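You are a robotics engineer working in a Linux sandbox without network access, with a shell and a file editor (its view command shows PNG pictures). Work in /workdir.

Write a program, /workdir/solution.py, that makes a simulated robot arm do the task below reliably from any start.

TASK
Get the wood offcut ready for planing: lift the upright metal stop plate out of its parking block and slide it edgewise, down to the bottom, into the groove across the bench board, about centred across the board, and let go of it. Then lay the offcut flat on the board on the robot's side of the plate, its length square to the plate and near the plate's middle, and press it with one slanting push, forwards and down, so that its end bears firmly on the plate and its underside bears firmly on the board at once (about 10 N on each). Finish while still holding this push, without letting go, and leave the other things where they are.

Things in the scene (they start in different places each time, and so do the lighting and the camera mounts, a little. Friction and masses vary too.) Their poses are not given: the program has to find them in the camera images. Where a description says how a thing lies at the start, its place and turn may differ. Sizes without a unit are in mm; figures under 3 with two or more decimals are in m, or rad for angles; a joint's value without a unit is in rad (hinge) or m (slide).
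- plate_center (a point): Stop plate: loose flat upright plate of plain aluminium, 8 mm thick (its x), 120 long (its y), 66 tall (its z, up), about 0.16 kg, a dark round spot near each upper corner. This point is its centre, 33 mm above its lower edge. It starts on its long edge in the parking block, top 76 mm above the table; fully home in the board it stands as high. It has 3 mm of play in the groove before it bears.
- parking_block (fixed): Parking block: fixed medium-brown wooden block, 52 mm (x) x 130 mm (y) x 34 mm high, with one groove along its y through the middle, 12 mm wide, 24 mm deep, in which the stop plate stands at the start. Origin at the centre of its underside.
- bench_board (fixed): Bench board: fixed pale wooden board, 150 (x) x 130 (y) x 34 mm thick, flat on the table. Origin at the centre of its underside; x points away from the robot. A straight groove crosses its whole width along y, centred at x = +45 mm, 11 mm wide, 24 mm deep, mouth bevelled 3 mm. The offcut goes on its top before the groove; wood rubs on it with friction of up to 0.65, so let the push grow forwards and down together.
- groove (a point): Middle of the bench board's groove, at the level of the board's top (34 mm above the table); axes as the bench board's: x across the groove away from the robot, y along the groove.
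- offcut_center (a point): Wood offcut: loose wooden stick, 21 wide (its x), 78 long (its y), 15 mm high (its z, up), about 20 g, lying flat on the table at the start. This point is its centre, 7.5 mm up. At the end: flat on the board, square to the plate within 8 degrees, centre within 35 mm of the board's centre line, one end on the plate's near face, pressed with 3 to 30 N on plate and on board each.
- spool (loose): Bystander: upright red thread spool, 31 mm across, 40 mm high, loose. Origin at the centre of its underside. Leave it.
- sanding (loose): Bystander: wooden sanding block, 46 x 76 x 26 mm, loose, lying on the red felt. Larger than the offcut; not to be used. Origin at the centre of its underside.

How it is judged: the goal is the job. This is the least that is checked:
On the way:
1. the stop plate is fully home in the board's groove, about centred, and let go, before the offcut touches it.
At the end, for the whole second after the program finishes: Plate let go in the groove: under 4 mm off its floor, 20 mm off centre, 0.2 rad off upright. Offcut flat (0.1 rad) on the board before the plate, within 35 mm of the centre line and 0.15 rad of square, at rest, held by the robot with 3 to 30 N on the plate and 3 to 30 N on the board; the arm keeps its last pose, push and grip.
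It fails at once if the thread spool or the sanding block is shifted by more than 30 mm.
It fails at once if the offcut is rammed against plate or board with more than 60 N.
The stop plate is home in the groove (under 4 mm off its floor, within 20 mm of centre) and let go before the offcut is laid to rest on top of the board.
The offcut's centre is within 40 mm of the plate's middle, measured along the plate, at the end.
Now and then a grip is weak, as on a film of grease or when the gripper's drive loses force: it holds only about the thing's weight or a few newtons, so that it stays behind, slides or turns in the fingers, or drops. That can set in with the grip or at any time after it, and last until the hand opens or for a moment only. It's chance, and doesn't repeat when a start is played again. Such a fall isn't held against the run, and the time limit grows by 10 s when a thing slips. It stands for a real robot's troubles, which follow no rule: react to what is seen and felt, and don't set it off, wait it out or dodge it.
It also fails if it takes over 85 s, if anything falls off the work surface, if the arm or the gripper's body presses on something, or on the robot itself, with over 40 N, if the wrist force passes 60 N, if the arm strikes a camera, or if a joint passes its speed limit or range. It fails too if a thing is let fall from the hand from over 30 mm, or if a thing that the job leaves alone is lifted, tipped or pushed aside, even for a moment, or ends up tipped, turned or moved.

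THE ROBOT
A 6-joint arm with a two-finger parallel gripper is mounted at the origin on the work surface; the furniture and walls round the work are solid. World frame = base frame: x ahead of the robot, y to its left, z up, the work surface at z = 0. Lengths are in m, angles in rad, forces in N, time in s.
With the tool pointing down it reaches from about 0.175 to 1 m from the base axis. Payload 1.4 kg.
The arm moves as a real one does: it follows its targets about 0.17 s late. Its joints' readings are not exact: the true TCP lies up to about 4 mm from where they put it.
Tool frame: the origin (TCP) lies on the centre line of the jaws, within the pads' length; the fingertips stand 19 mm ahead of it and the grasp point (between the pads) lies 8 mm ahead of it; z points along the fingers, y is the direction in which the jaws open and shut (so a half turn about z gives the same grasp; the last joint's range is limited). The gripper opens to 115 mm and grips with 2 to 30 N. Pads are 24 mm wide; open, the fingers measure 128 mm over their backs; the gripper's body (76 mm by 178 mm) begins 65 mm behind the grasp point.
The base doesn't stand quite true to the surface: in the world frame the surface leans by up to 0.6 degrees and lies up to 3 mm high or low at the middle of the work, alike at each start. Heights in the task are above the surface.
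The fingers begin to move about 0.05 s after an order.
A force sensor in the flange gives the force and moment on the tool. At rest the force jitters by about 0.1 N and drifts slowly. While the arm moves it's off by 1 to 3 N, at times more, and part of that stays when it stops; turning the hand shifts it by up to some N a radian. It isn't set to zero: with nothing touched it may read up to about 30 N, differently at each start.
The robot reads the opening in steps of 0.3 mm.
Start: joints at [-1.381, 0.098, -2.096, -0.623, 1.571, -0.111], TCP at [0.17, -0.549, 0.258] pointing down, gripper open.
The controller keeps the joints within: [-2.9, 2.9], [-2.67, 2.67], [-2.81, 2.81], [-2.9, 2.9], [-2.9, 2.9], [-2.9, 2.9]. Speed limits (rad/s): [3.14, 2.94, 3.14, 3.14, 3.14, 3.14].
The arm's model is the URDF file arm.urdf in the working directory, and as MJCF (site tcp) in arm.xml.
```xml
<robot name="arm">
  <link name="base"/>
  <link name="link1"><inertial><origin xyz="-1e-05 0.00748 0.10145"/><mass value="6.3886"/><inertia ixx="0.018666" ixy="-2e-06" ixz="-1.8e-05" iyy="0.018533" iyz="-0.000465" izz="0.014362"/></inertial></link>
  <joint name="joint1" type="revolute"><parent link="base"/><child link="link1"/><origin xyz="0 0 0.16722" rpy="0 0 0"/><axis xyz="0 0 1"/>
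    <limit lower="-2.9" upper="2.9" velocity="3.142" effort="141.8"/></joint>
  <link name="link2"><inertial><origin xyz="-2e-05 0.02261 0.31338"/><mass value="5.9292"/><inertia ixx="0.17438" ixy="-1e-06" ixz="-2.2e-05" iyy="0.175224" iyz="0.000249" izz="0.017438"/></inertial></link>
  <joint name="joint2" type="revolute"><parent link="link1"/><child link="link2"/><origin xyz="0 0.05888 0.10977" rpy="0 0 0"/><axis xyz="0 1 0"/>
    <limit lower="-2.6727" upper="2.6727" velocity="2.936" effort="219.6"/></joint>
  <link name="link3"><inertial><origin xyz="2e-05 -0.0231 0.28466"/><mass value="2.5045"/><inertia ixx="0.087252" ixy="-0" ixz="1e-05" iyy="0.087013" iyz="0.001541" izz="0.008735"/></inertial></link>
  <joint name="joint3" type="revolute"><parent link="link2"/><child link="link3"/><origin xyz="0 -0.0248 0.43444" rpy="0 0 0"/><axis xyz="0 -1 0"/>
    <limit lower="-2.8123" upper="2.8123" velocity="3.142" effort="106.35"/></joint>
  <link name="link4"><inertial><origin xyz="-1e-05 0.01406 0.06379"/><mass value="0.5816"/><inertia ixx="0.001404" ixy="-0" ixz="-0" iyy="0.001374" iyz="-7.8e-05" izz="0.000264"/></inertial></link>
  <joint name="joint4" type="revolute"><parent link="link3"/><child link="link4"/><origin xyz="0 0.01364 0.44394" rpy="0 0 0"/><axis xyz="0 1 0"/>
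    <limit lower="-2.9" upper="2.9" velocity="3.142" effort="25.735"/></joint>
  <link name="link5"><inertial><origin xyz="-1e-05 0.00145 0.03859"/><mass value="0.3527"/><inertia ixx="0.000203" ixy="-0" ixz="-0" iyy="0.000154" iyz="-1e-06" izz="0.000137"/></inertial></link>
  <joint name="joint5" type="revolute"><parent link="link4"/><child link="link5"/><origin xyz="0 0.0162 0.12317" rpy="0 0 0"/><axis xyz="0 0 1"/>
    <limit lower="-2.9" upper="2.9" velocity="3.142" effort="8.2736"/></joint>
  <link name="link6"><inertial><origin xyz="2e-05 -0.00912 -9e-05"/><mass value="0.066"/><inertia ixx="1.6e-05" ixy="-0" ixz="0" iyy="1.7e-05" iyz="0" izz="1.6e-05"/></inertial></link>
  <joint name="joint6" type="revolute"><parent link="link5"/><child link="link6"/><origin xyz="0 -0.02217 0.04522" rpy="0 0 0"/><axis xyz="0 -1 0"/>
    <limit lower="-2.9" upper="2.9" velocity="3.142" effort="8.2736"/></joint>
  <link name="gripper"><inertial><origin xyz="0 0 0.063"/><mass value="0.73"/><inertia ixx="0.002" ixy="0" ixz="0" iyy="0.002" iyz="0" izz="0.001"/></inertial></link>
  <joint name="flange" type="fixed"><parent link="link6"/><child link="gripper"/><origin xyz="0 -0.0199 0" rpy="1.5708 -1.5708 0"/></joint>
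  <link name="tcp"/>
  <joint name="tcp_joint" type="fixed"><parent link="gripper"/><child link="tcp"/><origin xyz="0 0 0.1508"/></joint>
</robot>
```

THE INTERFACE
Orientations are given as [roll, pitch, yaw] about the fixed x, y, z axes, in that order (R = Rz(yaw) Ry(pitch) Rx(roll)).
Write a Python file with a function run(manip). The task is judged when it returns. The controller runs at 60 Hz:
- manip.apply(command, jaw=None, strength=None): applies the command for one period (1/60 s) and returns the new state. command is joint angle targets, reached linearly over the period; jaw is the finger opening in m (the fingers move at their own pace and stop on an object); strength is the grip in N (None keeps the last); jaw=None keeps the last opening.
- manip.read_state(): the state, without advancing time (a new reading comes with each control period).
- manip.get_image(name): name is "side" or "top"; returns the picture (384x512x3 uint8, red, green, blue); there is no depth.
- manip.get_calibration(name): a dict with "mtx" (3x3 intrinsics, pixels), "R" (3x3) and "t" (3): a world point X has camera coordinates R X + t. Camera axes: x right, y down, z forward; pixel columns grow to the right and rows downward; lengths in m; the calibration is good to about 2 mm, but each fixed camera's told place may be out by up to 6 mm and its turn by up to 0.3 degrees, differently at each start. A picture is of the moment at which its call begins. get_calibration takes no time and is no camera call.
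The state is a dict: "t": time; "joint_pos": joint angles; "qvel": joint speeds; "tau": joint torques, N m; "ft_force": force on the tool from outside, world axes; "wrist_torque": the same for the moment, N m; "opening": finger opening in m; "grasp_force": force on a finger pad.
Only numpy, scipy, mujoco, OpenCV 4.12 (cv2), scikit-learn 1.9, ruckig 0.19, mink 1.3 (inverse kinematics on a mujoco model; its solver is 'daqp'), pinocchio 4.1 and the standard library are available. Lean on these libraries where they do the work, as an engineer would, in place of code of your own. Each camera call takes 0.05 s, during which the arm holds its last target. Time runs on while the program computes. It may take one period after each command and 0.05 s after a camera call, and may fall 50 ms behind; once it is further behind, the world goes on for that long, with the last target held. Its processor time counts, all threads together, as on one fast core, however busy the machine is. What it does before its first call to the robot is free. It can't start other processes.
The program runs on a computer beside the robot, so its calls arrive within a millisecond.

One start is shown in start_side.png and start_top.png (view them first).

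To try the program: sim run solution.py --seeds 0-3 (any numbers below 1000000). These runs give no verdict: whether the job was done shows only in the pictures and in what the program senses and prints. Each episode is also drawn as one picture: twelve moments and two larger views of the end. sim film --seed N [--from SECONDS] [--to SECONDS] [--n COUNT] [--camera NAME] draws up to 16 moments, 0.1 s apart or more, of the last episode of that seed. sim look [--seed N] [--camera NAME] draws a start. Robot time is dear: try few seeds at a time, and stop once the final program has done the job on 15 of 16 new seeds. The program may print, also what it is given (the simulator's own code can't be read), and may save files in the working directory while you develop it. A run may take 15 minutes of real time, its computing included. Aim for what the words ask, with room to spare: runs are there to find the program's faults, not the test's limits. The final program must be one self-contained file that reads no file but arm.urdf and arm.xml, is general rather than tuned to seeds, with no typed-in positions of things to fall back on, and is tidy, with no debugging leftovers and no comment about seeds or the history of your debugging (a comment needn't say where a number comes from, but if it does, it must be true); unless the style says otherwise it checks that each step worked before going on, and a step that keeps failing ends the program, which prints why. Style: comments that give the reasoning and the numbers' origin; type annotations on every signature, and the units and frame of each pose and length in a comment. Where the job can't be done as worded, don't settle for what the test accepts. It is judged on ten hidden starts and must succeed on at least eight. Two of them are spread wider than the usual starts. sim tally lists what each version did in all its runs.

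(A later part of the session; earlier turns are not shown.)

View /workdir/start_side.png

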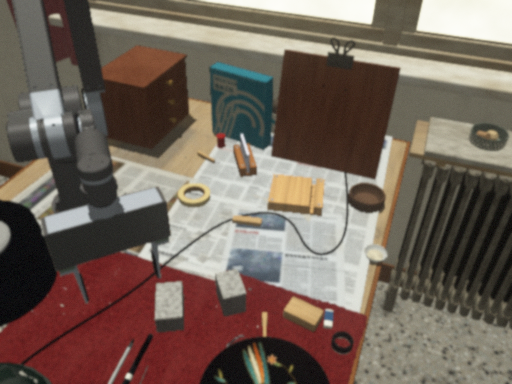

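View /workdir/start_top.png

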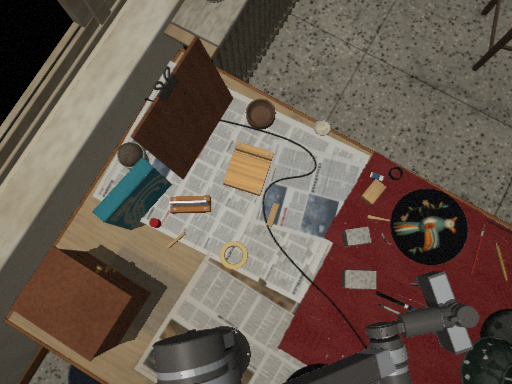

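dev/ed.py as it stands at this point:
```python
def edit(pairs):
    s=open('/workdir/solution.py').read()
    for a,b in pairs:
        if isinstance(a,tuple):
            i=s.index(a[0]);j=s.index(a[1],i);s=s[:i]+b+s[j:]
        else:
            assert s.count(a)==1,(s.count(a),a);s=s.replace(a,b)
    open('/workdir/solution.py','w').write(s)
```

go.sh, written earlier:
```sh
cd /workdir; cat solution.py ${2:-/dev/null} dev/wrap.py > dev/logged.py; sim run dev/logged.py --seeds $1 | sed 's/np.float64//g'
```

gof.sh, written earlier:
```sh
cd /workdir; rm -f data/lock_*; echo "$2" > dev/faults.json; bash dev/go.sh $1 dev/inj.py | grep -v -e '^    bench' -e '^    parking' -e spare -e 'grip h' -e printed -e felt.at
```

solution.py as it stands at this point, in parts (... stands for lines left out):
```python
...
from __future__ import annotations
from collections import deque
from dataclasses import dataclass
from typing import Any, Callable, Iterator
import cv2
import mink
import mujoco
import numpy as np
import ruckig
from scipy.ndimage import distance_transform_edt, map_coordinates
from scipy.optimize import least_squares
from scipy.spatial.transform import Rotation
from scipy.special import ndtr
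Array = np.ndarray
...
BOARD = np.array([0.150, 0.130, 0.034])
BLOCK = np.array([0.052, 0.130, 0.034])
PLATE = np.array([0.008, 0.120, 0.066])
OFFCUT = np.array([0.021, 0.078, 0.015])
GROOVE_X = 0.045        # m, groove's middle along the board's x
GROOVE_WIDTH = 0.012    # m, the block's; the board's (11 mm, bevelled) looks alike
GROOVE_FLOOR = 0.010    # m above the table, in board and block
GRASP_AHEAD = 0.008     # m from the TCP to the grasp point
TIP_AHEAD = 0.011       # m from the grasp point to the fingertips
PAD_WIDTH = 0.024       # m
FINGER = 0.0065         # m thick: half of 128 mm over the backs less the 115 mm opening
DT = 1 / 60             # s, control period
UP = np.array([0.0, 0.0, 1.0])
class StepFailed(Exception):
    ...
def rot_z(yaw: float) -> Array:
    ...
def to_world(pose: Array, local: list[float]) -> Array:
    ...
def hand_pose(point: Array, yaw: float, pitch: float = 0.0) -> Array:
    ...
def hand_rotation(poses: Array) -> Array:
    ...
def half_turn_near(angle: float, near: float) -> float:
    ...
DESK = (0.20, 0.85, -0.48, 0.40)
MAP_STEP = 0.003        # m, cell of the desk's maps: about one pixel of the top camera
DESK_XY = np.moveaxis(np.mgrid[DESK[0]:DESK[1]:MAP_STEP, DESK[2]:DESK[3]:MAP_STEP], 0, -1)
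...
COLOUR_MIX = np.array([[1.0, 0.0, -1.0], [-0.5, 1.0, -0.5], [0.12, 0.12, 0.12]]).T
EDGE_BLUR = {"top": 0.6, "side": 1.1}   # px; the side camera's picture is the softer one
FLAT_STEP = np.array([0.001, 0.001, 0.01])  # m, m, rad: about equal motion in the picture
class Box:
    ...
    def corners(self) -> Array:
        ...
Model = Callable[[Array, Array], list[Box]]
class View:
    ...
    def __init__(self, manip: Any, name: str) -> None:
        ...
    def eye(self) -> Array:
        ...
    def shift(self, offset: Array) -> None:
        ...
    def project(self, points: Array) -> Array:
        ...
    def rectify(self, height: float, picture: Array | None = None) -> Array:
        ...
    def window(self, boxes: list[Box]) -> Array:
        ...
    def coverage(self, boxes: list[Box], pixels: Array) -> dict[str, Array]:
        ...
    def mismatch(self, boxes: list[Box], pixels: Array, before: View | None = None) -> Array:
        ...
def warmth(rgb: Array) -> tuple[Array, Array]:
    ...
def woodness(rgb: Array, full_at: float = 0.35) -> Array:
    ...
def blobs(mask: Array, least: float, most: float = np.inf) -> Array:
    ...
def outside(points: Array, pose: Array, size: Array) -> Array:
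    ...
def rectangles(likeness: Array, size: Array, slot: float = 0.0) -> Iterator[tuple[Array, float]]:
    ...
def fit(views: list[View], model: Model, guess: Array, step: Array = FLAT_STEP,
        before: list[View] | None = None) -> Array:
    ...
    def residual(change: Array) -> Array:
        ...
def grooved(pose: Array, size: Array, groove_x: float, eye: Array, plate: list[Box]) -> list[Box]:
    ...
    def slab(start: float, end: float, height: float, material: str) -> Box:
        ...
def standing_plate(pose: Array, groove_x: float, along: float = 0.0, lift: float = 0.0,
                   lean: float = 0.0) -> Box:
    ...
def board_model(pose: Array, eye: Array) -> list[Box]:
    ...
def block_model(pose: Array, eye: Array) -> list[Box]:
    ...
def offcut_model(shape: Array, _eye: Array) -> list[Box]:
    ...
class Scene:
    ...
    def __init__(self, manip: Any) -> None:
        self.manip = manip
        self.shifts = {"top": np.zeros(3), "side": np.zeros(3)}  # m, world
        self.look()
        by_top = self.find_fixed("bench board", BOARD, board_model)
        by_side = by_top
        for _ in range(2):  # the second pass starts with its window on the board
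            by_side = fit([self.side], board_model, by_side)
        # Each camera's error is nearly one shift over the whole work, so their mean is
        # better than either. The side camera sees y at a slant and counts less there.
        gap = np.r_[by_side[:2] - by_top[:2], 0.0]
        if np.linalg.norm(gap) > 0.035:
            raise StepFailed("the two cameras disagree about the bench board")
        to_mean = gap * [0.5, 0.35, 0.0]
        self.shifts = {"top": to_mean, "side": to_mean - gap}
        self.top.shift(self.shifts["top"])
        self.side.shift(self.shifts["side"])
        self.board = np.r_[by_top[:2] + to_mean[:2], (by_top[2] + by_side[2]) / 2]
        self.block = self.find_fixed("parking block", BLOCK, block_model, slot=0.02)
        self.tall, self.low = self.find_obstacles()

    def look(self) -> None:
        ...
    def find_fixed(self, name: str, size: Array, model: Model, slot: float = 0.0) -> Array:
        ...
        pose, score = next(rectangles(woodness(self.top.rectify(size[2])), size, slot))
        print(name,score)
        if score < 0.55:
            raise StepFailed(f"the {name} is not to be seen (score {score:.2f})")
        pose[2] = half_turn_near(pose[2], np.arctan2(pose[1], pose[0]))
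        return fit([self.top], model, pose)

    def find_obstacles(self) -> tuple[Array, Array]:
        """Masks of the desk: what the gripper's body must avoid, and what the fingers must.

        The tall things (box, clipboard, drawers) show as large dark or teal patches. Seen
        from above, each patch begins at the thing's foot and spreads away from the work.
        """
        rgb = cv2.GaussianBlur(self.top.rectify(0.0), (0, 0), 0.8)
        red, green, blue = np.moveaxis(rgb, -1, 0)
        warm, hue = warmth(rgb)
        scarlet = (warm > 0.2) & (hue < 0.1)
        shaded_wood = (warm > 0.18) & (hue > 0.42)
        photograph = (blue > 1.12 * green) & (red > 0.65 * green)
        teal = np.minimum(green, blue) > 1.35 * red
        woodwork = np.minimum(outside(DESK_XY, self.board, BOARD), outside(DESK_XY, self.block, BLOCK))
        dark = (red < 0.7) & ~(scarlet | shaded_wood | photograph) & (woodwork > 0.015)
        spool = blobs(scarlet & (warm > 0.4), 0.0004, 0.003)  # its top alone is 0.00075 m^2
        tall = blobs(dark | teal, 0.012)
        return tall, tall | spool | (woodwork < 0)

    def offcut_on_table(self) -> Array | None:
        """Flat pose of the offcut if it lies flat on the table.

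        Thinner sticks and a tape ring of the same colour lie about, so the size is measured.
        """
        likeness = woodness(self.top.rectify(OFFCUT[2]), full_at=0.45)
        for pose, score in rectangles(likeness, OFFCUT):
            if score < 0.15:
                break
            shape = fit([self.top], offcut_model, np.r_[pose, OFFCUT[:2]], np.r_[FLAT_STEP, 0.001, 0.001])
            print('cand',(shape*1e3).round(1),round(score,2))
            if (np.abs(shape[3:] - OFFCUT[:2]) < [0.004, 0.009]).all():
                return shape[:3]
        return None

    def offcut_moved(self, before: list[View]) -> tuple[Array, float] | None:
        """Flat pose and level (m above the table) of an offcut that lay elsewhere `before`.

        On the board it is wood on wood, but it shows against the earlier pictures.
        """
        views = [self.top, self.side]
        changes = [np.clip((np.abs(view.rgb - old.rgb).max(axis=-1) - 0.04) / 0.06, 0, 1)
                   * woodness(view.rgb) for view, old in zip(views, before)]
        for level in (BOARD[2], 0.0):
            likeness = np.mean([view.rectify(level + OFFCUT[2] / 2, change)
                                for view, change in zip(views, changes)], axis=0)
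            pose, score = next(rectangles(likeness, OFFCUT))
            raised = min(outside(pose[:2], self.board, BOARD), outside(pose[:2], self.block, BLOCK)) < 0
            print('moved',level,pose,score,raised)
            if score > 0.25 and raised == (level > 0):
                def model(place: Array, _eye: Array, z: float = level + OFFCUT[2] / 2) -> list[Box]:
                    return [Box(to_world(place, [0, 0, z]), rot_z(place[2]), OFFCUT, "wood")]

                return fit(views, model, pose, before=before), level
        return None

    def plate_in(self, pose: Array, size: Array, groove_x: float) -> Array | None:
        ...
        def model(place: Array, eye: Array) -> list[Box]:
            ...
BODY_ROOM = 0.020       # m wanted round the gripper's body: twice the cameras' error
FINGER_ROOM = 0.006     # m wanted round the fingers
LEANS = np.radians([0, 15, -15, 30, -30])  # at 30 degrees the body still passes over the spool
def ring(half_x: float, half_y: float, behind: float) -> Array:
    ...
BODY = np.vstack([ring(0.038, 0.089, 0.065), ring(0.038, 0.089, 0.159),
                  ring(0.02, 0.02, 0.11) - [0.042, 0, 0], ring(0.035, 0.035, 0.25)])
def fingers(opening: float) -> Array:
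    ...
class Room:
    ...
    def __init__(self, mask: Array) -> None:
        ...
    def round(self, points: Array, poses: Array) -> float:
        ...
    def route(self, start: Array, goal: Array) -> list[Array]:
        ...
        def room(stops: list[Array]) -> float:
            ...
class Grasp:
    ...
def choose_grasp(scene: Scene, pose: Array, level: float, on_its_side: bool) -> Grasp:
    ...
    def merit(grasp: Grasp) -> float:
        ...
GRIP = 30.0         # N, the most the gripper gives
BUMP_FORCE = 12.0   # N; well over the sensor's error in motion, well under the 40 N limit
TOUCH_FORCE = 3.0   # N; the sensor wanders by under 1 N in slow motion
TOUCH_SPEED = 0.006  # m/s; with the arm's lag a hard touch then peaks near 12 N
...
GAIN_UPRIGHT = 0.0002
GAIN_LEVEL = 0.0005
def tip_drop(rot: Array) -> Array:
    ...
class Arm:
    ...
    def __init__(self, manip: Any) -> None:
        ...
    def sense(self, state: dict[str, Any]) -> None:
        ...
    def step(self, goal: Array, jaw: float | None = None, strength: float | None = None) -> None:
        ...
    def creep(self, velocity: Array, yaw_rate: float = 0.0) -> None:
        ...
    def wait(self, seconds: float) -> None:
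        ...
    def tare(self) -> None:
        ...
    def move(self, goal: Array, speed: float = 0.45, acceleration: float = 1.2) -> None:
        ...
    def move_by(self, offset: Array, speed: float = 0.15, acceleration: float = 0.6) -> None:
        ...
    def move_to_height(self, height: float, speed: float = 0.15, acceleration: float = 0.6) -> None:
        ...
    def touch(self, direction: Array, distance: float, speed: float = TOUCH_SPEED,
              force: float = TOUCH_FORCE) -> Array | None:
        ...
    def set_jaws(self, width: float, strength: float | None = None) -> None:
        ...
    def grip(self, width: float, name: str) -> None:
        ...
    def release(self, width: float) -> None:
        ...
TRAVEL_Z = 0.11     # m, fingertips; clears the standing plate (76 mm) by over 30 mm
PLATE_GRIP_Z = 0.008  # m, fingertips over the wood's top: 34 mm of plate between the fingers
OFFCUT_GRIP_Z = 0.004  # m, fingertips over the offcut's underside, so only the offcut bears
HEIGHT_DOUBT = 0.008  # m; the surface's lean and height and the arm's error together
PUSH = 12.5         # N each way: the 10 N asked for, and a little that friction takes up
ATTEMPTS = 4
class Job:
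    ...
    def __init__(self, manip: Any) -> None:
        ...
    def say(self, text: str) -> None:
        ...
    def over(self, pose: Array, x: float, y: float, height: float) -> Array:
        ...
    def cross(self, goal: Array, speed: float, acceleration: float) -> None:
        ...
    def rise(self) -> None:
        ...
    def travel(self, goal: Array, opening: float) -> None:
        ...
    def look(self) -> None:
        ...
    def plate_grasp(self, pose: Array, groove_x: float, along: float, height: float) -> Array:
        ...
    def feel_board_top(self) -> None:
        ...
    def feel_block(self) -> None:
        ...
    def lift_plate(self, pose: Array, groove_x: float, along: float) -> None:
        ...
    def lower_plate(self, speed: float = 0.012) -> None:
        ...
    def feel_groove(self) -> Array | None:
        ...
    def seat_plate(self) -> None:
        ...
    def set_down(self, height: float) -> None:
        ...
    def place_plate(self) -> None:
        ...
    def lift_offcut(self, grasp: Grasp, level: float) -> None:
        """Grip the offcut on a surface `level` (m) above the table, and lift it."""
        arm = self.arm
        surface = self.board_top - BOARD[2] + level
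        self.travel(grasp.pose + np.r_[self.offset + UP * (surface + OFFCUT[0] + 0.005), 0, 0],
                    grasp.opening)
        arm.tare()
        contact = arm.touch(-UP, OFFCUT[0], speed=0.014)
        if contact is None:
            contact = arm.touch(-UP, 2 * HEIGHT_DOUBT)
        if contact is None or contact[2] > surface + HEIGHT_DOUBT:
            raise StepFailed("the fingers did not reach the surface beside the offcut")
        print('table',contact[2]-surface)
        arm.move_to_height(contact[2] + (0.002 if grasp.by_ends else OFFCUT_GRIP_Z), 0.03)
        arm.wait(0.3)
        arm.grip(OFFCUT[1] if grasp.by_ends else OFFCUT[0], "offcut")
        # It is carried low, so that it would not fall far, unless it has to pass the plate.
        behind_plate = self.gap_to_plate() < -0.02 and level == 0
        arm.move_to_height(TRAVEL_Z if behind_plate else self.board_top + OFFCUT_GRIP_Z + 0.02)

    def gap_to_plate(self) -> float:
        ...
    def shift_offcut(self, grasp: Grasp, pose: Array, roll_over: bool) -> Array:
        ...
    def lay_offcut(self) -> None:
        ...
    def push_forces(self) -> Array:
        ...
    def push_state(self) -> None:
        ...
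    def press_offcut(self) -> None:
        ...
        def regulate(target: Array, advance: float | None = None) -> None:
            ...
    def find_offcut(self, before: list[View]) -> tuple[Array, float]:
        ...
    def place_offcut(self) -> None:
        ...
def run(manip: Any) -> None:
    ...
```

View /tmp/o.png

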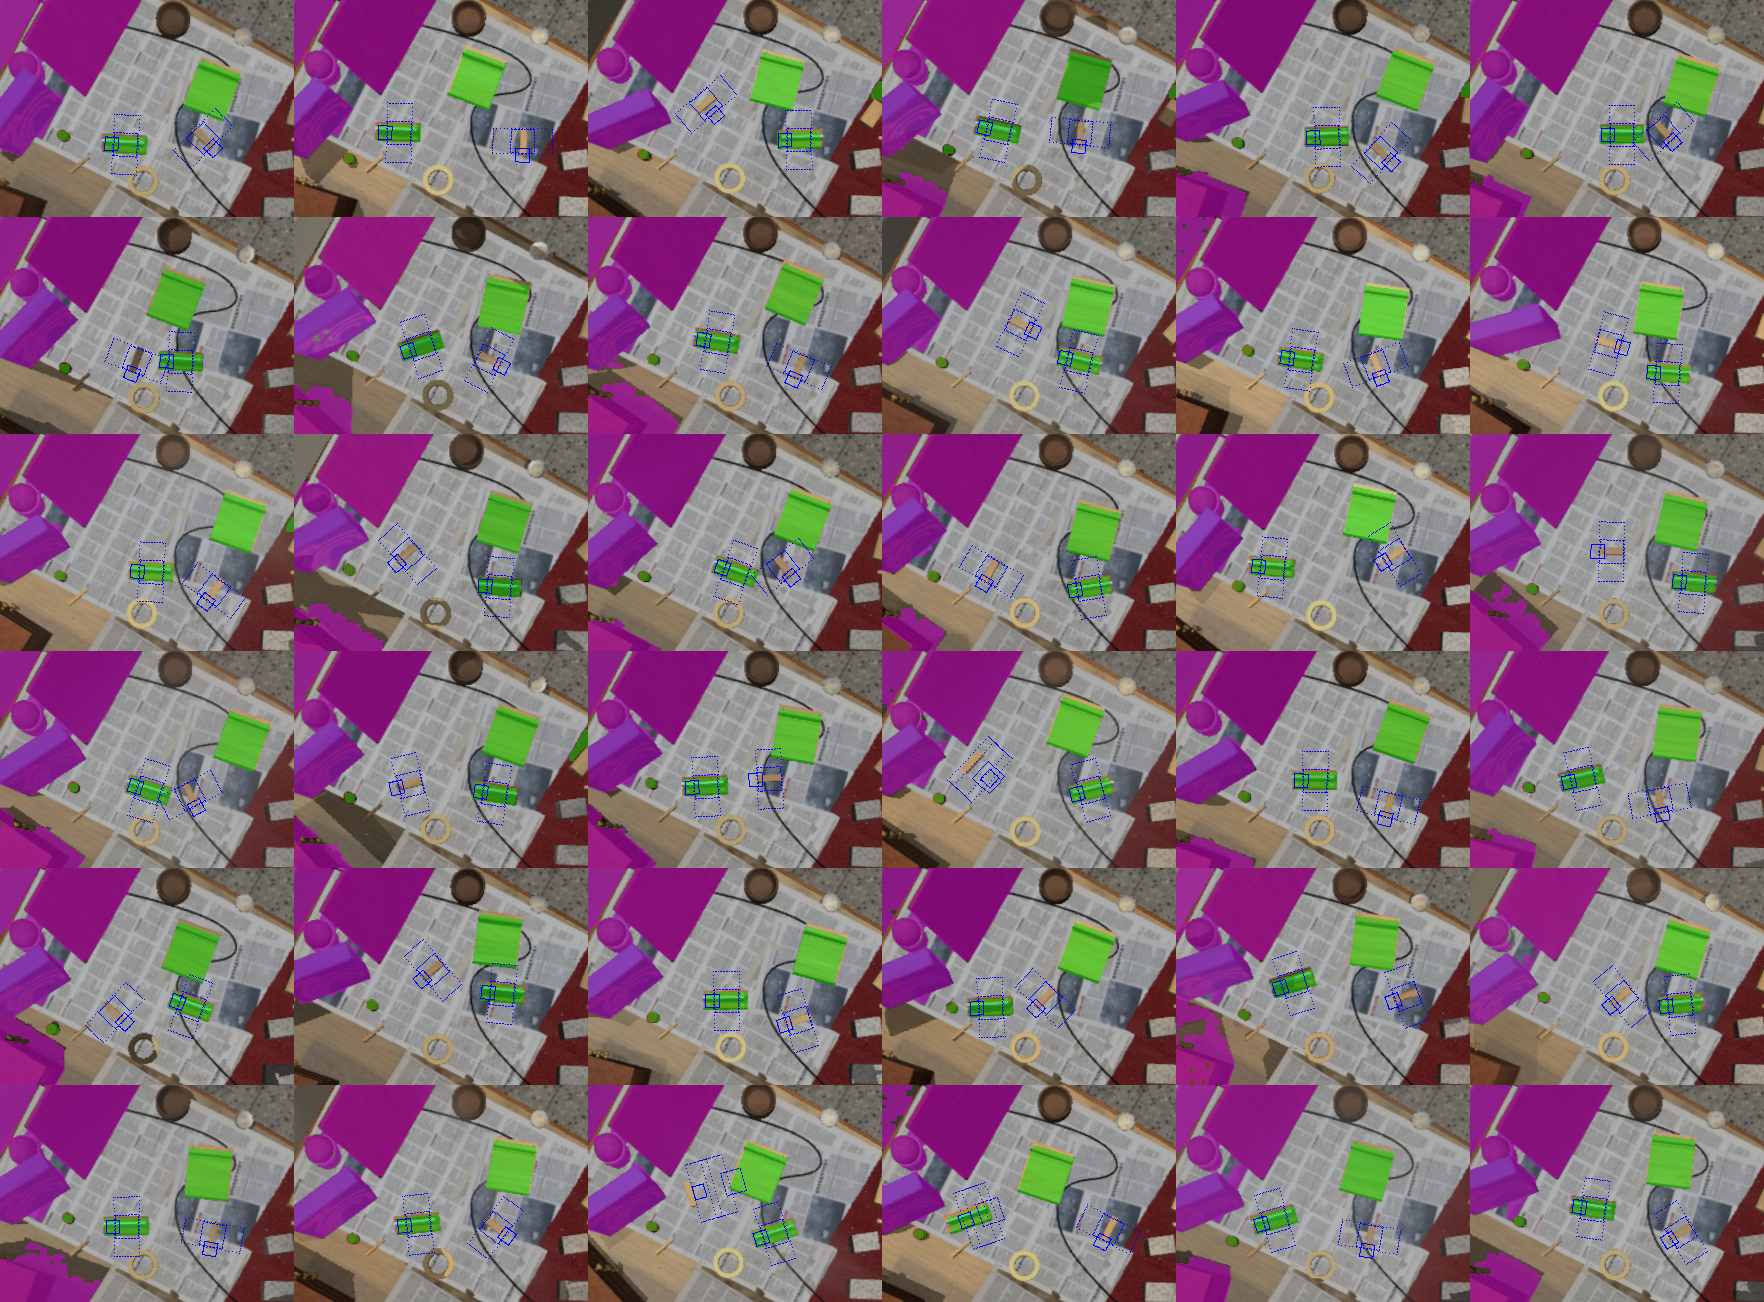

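```bash
cd /workdir; python - <<'E'
import sys;sys.path.insert(0,'dev')
from ed import edit
edit([
('''        self.tall, self.low = self.find_obstacles()
''','''        self.tall, self.low = self.find_obstacles()
'''),
('''    def find_obstacles(self)''','''    def off_woodwork(self, points: Array) -> Array:
        """How far (m) world points (x, y) lie outside both board and block; inside < 0."""
        return np.minimum(outside(points, self.board, BOARD), outside(points, self.block, BLOCK))

    def find_obstacles(self)'''),
('woodwork = np.minimum(outside(DESK_XY, self.board, BOARD), outside(DESK_XY, self.block, BLOCK))','woodwork = self.off_woodwork(DESK_XY)'),
('raised = min(outside(pose[:2], self.board, BOARD), outside(pose[:2], self.block, BLOCK)) < 0','raised = self.off_woodwork(pose[:2]) < 0'),
('''full_at=0.45)
''','''full_at=0.45)
        likeness *= self.off_woodwork(DESK_XY) > 0.005  # the block's rails look much like it
'''),
('''        behind_plate = self.gap_to_plate() < -0.02 and level == 0
        arm.move_to_height(TRAVEL_Z if behind_plate''','''        passes_plate = self.gap_to_plate() < 0.012 and level == 0
        arm.move_to_height(TRAVEL_Z if passes_plate'''),
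])
E
cat >> dev/inj.py <<'E'
if _C.get('roll'):
    _cg=choose_grasp;_sh=Job.shift_offcut
    def choose_grasp(scene,pose,level,side):
        if not _S.get('rolled'):return _cg(scene,pose,level,True)
        return _cg(scene,pose,level,side)
    def _shift(self,g,p,r):
        if _S.get('rolled'):return _sh(self,g,p,r)
        _S['rolled']=1;_sh(self,g,p,True);raise StepFailed('injected roll')
    Job.shift_offcut=_shift
E
bash dev/go.sh 136,125,137,105 | grep -v -e '^    bench' -e '^    parking' -e spare -e printed -e felt.at
```

```bash
cd /workdir; bash dev/gof.sh 2,4,5,100 '[{"roll":1},{"w":0.021,"t":1.45,"d":0.3},{"w":0.021,"t":2.2,"d":0.3},{"w":0.021,"t":6.6,"d":0.5,"gap":0.0005}]' | cut -c1-200
```

```text
seed 136: stopped at 0.69 s: the program stopped with an error, or used up its computing time (0.69 s, 0.47 s of it while the program computed)
  peaks (forces smoothed over 0.04 s; joint_speed as a share of its limit): {'wrist_N': 0.02, 'joint_speed': 0.0}
    Traceback (most recent call last):
      File "/workdir/dev/logged.py", line 1049, in run
        try:_run(R)
            ~~~~^^^
      File "/workdir/dev/logged.py", line 1025, in run
        job = Job(manip)
      File "/workdir/dev/logged.py", line 680, in __init__
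        self.arm.tare()
        ~~~~~~~~~~~~~^^
      File "/workdir/dev/logged.py", line 580, in tare
        self.wait(0.45)
        ~~~~~~~~~^^^^^^
      File "/workdir/dev/logged.py", line 576, in wait
        self.step(self.goal)
        ~~~~~~~~~^^^^^^^^^^^
      File "/workdir/dev/logged.py", line 564, in step
        self.sense(self.manip.apply(self.ordered.q, jaw, strength))
        ~~~~~~~~~~^^^^^^^^^^^^^^^^^^^^^^^^^^^^^^^^^^^^^^^^^^^^^^^^^
      File "/workdir/dev/logged.py", line 1047, in sense
        if hasattr(self,'goal'):L.append(np.r_[st['t'],self.goal,self.tip,self.force,self.moment,st['opening'],st['grasp_force'],self.held_width or 0])
                                                                                     ^^^^^^^^^^^
    AttributeError: 'Arm' object has no attribute 'moment'
    
    During handling of the above exception, another exception occurred:
    
    Traceback (most recent call last):
      File "/workdir/dev/logged.py", line 1053, in run
        w=L[(L[:,18]>0)&(L[:,17]<25)]
             ~^^^^^^
    IndexError: too many indices for array: array is 1-dimensional, but 2 were indexed
seed 125: stopped at 0.67 s: the program stopped with an error, or used up its computing time (0.67 s, 0.45 s of it while the program computed)
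  peaks (forces smoothed over 0.04 s; joint_speed as a share of its limit): {'wrist_N': 0.01, 'joint_speed': 0.0}
    Traceback (most recent call last):
      File "/workdir/dev/logged.py", line 1049, in run
        try:_run(R)
            ~~~~^^^
      File "/workdir/dev/logged.py", line 1025, in run
        job = Job(manip)
      File "/workdir/dev/logged.py", line 680, in __init__
        self.arm.tare()
        ~~~~~~~~~~~~~^^
      File "/workdir/dev/logged.py", line 580, in tare
        self.wait(0.45)
        ~~~~~~~~~^^^^^^
      File "/workdir/dev/logged.py", line 576, in wait
        self.step(self.goal)
        ~~~~~~~~~^^^^^^^^^^^
      File "/workdir/dev/logged.py", line 564, in step
        self.sense(self.manip.apply(self.ordered.q, jaw, strength))
        ~~~~~~~~~~^^^^^^^^^^^^^^^^^^^^^^^^^^^^^^^^^^^^^^^^^^^^^^^^^
      File "/workdir/dev/logged.py", line 1047, in sense
        if hasattr(self,'goal'):L.append(np.r_[st['t'],self.goal,self.tip,self.force,self.moment,st['opening'],st['grasp_force'],self.held_width or 0])
                                                                                     ^^^^^^^^^^^
    AttributeError: 'Arm' object has no attribute 'moment'
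    
    During handling of the above exception, another exception occurred:
    
    Traceback (most recent call last):
      File "/workdir/dev/logged.py", line 1053, in run
        w=L[(L[:,18]>0)&(L[:,17]<25)]
             ~^^^^^^
    IndexError: too many indices for array: array is 1-dimensional, but 2 were indexed
seed 137: stopped at 0.74 s: the program stopped with an error, or used up its computing time (0.74 s, 0.53 s of it while the program computed)
  peaks (forces smoothed over 0.04 s; joint_speed as a share of its limit): {'wrist_N': 0.02, 'joint_speed': 0.0}
    Traceback (most recent call last):
      File "/workdir/dev/logged.py", line 1049, in run
        try:_run(R)
            ~~~~^^^
      File "/workdir/dev/logged.py", line 1025, in run
        job = Job(manip)
      File "/workdir/dev/logged.py", line 680, in __init__
        self.arm.tare()
        ~~~~~~~~~~~~~^^
      File "/workdir/dev/logged.py", line 580, in tare
        self.wait(0.45)
        ~~~~~~~~~^^^^^^
      File "/workdir/dev/logged.py", line 576, in wait
        self.step(self.goal)
        ~~~~~~~~~^^^^^^^^^^^
      File "/workdir/dev/logged.py", line 564, in step
        self.sense(self.manip.apply(self.ordered.q, jaw, strength))
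        ~~~~~~~~~~^^^^^^^^^^^^^^^^^^^^^^^^^^^^^^^^^^^^^^^^^^^^^^^^^
      File "/workdir/dev/logged.py", line 1047, in sense
        if hasattr(self,'goal'):L.append(np.r_[st['t'],self.goal,self.tip,self.force,self.moment,st['opening'],st['grasp_force'],self.held_width or 0])
                                                                                     ^^^^^^^^^^^
    AttributeError: 'Arm' object has no attribute 'moment'
    
    During handling of the above exception, another exception occurred:
    
    Traceback (most recent call last):
      File "/workdir/dev/logged.py", line 1053, in run
        w=L[(L[:,18]>0)&(L[:,17]<25)]
             ~^^^^^^
    IndexError: too many indices for array: array is 1-dimensional, but 2 were indexed
seed 105: stopped at 0.77 s: the program stopped with an error, or used up its computing time (0.77 s, 0.56 s of it while the program computed)
  peaks (forces smoothed over 0.04 s; joint_speed as a share of its limit): {'wrist_N': 0.02, 'joint_speed': 0.0}
    Traceback (most recent call last):
      File "/workdir/dev/logged.py", line 1049, in run
        try:_run(R)
            ~~~~^^^
      File "/workdir/dev/logged.py", line 1025, in run
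        job = Job(manip)
      File "/workdir/dev/logged.py", line 680, in __init__
        self.arm.tare()
        ~~~~~~~~~~~~~^^
      File "/workdir/dev/logged.py", line 580, in tare
        self.wait(0.45)
        ~~~~~~~~~^^^^^^
      File "/workdir/dev/logged.py", line 576, in wait
        self.step(self.goal)
        ~~~~~~~~~^^^^^^^^^^^
      File "/workdir/dev/logged.py", line 564, in step
        self.sense(self.manip.apply(self.ordered.q, jaw, strength))
        ~~~~~~~~~~^^^^^^^^^^^^^^^^^^^^^^^^^^^^^^^^^^^^^^^^^^^^^^^^^
      File "/workdir/dev/logged.py", line 1047, in sense
        if hasattr(self,'goal'):L.append(np.r_[st['t'],self.goal,self.tip,self.force,self.moment,st['opening'],st['grasp_force'],self.held_width or 0])
                                                                                     ^^^^^^^^^^^
    AttributeError: 'Arm' object has no attribute 'moment'
    
    During handling of the above exception, another exception occurred:
    
    Traceback (most recent call last):
      File "/workdir/dev/logged.py", line 1053, in run
        w=L[(L[:,18]>0)&(L[:,17]<25)]
             ~^^^^^^
    IndexError: too many indices for array: array is 1-dimensional, but 2 were indexed
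seed 105 drawn, picture: /workdir/pics/film_78_105.png
seed 125 drawn, picture: /workdir/pics/film_78_125.png
seed 136 drawn, picture: /workdir/pics/film_78_136.png
seed 137 drawn, picture: /workdir/pics/film_78_137.png
4 run
```

```text
seed 2: stopped at 0.72 s: the program stopped with an error, or used up its computing time (0.72 s, 0.5 s of it while the program computed)
  peaks (forces smoothed over 0.04 s; joint_speed as a share of its limit): {'wrist_N': 0.02, 'joint_speed': 0.0}
    Traceback (most recent call last):
      File "/workdir/dev/logged.py", line 1088, in run
        try:_run(R)
            ~~~~^^^
      File "/workdir/dev/logged.py", line 1025, in run
        job = Job(manip)
      File "/workdir/dev/logged.py", line 1042, in _init
        _S['job']=self;_ji(self,m)
                       ~~~^^^^^^^^
      File "/workdir/dev/logged.py", line 680, in __init__
        self.arm.tare()
        ~~~~~~~~~~~~~^^
      File "/workdir/dev/logged.py", line 580, in tare
        self.wait(0.45)
        ~~~~~~~~~^^^^^^
      File "/workdir/dev/logged.py", line 576, in wait
        self.step(self.goal)
        ~~~~~~~~~^^^^^^^^^^^
      File "/workdir/dev/logged.py", line 1060, in _step
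        _st(self,goal,jaw,strength)
        ~~~^^^^^^^^^^^^^^^^^^^^^^^^
      File "/workdir/dev/logged.py", line 564, in step
        self.sense(self.manip.apply(self.ordered.q, jaw, strength))
        ~~~~~~~~~~^^^^^^^^^^^^^^^^^^^^^^^^^^^^^^^^^^^^^^^^^^^^^^^^^
      File "/workdir/dev/logged.py", line 1086, in sense
        if hasattr(self,'goal'):L.append(np.r_[st['t'],self.goal,self.tip,self.force,self.moment,st['opening'],st['grasp_force'],self.held_width or 0])
                                                                                     ^^^^^^^^^^^
    AttributeError: 'Arm' object has no attribute 'moment'
    
    During handling of the above exception, another exception occurred:
    
    Traceback (most recent call last):
      File "/workdir/dev/logged.py", line 1092, in run
        w=L[(L[:,18]>0)&(L[:,17]<25)]
             ~^^^^^^
    IndexError: too many indices for array: array is 1-dimensional, but 2 were indexed
    FAULT {'w': 0.021, 't': 1.45, 'd': 0.3}
seed 4: stopped at 0.75 s: the program stopped with an error, or used up its computing time (0.75 s, 0.53 s of it while the program computed)
  peaks (forces smoothed over 0.04 s; joint_speed as a share of its limit): {'wrist_N': 0.02, 'joint_speed': 0.0}
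    Traceback (most recent call last):
      File "/workdir/dev/logged.py", line 1088, in run
        try:_run(R)
            ~~~~^^^
      File "/workdir/dev/logged.py", line 1025, in run
        job = Job(manip)
      File "/workdir/dev/logged.py", line 1042, in _init
        _S['job']=self;_ji(self,m)
                       ~~~^^^^^^^^
      File "/workdir/dev/logged.py", line 680, in __init__
        self.arm.tare()
        ~~~~~~~~~~~~~^^
      File "/workdir/dev/logged.py", line 580, in tare
        self.wait(0.45)
        ~~~~~~~~~^^^^^^
      File "/workdir/dev/logged.py", line 576, in wait
        self.step(self.goal)
        ~~~~~~~~~^^^^^^^^^^^
      File "/workdir/dev/logged.py", line 1060, in _step
        _st(self,goal,jaw,strength)
        ~~~^^^^^^^^^^^^^^^^^^^^^^^^
      File "/workdir/dev/logged.py", line 564, in step
        self.sense(self.manip.apply(self.ordered.q, jaw, strength))
        ~~~~~~~~~~^^^^^^^^^^^^^^^^^^^^^^^^^^^^^^^^^^^^^^^^^^^^^^^^^
      File "/workdir/dev/logged.py", line 1086, in sense
        if hasattr(self,'goal'):L.append(np.r_[st['t'],self.goal,self.tip,self.force,self.moment,st['opening'],st['grasp_force'],self.held_width or 0])
                                                                                     ^^^^^^^^^^^
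    AttributeError: 'Arm' object has no attribute 'moment'
    
    During handling of the above exception, another exception occurred:
    
    Traceback (most recent call last):
      File "/workdir/dev/logged.py", line 1092, in run
        w=L[(L[:,18]>0)&(L[:,17]<25)]
             ~^^^^^^
    IndexError: too many indices for array: array is 1-dimensional, but 2 were indexed
    FAULT {'w': 0.021, 't': 2.2, 'd': 0.3}
seed 5: stopped at 0.73 s: the program stopped with an error, or used up its computing time (0.73 s, 0.52 s of it while the program computed)
  peaks (forces smoothed over 0.04 s; joint_speed as a share of its limit): {'wrist_N': 0.02, 'joint_speed': 0.0}
    Traceback (most recent call last):
      File "/workdir/dev/logged.py", line 1088, in run
        try:_run(R)
            ~~~~^^^
      File "/workdir/dev/logged.py", line 1025, in run
        job = Job(manip)
      File "/workdir/dev/logged.py", line 1042, in _init
        _S['job']=self;_ji(self,m)
                       ~~~^^^^^^^^
      File "/workdir/dev/logged.py", line 680, in __init__
        self.arm.tare()
        ~~~~~~~~~~~~~^^
      File "/workdir/dev/logged.py", line 580, in tare
        self.wait(0.45)
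        ~~~~~~~~~^^^^^^
      File "/workdir/dev/logged.py", line 576, in wait
        self.step(self.goal)
        ~~~~~~~~~^^^^^^^^^^^
      File "/workdir/dev/logged.py", line 1060, in _step
        _st(self,goal,jaw,strength)
        ~~~^^^^^^^^^^^^^^^^^^^^^^^^
      File "/workdir/dev/logged.py", line 564, in step
        self.sense(self.manip.apply(self.ordered.q, jaw, strength))
        ~~~~~~~~~~^^^^^^^^^^^^^^^^^^^^^^^^^^^^^^^^^^^^^^^^^^^^^^^^^
      File "/workdir/dev/logged.py", line 1086, in sense
        if hasattr(self,'goal'):L.append(np.r_[st['t'],self.goal,self.tip,self.force,self.moment,st['opening'],st['grasp_force'],self.held_width or 0])
                                                                                     ^^^^^^^^^^^
    AttributeError: 'Arm' object has no attribute 'moment'
    
    During handling of the above exception, another exception occurred:
    
    Traceback (most recent call last):
      File "/workdir/dev/logged.py", line 1092, in run
        w=L[(L[:,18]>0)&(L[:,17]<25)]
             ~^^^^^^
    IndexError: too many indices for array: array is 1-dimensional, but 2 were indexed
    FAULT {'roll': 1}
seed 100: stopped at 0.71 s: the program stopped with an error, or used up its computing time (0.71 s, 0.49 s of it while the program computed)
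  peaks (forces smoothed over 0.04 s; joint_speed as a share of its limit): {'wrist_N': 0.02, 'joint_speed': 0.0}
    Traceback (most recent call last):
      File "/workdir/dev/logged.py", line 1088, in run
        try:_run(R)
            ~~~~^^^
      File "/workdir/dev/logged.py", line 1025, in run
        job = Job(manip)
      File "/workdir/dev/logged.py", line 1042, in _init
        _S['job']=self;_ji(self,m)
                       ~~~^^^^^^^^
      File "/workdir/dev/logged.py", line 680, in __init__
        self.arm.tare()
        ~~~~~~~~~~~~~^^
      File "/workdir/dev/logged.py", line 580, in tare
        self.wait(0.45)
        ~~~~~~~~~^^^^^^
      File "/workdir/dev/logged.py", line 576, in wait
        self.step(self.goal)
        ~~~~~~~~~^^^^^^^^^^^
      File "/workdir/dev/logged.py", line 1060, in _step
        _st(self,goal,jaw,strength)
        ~~~^^^^^^^^^^^^^^^^^^^^^^^^
      File "/workdir/dev/logged.py", line 564, in step
        self.sense(self.manip.apply(self.ordered.q, jaw, strength))
        ~~~~~~~~~~^^^^^^^^^^^^^^^^^^^^^^^^^^^^^^^^^^^^^^^^^^^^^^^^^
      File "/workdir/dev/logged.py", line 1086, in sense
        if hasattr(self,'goal'):L.append(np.r_[st['t'],self.goal,self.tip,self.force,self.moment,st['opening'],st['grasp_force'],self.held_width or 0])
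                                                                                     ^^^^^^^^^^^
    AttributeError: 'Arm' object has no attribute 'moment'
    
    During handling of the above exception, another exception occurred:
    
    Traceback (most recent call last):
      File "/workdir/dev/logged.py", line 1092, in run
        w=L[(L[:,18]>0)&(L[:,17]<25)]
             ~^^^^^^
    IndexError: too many indices for array: array is 1-dimensional, but 2 were indexed
    FAULT {'w': 0.021, 't': 6.6, 'd': 0.5, 'gap': 0.0005}
seed 2 drawn, picture: /workdir/pics/film_82_2.png
seed 4 drawn, picture: /workdir/pics/film_82_4.png
seed 5 drawn, picture: /workdir/pics/film_82_5.png
seed 100 drawn, picture: /workdir/pics/film_82_100.png
4 run
```

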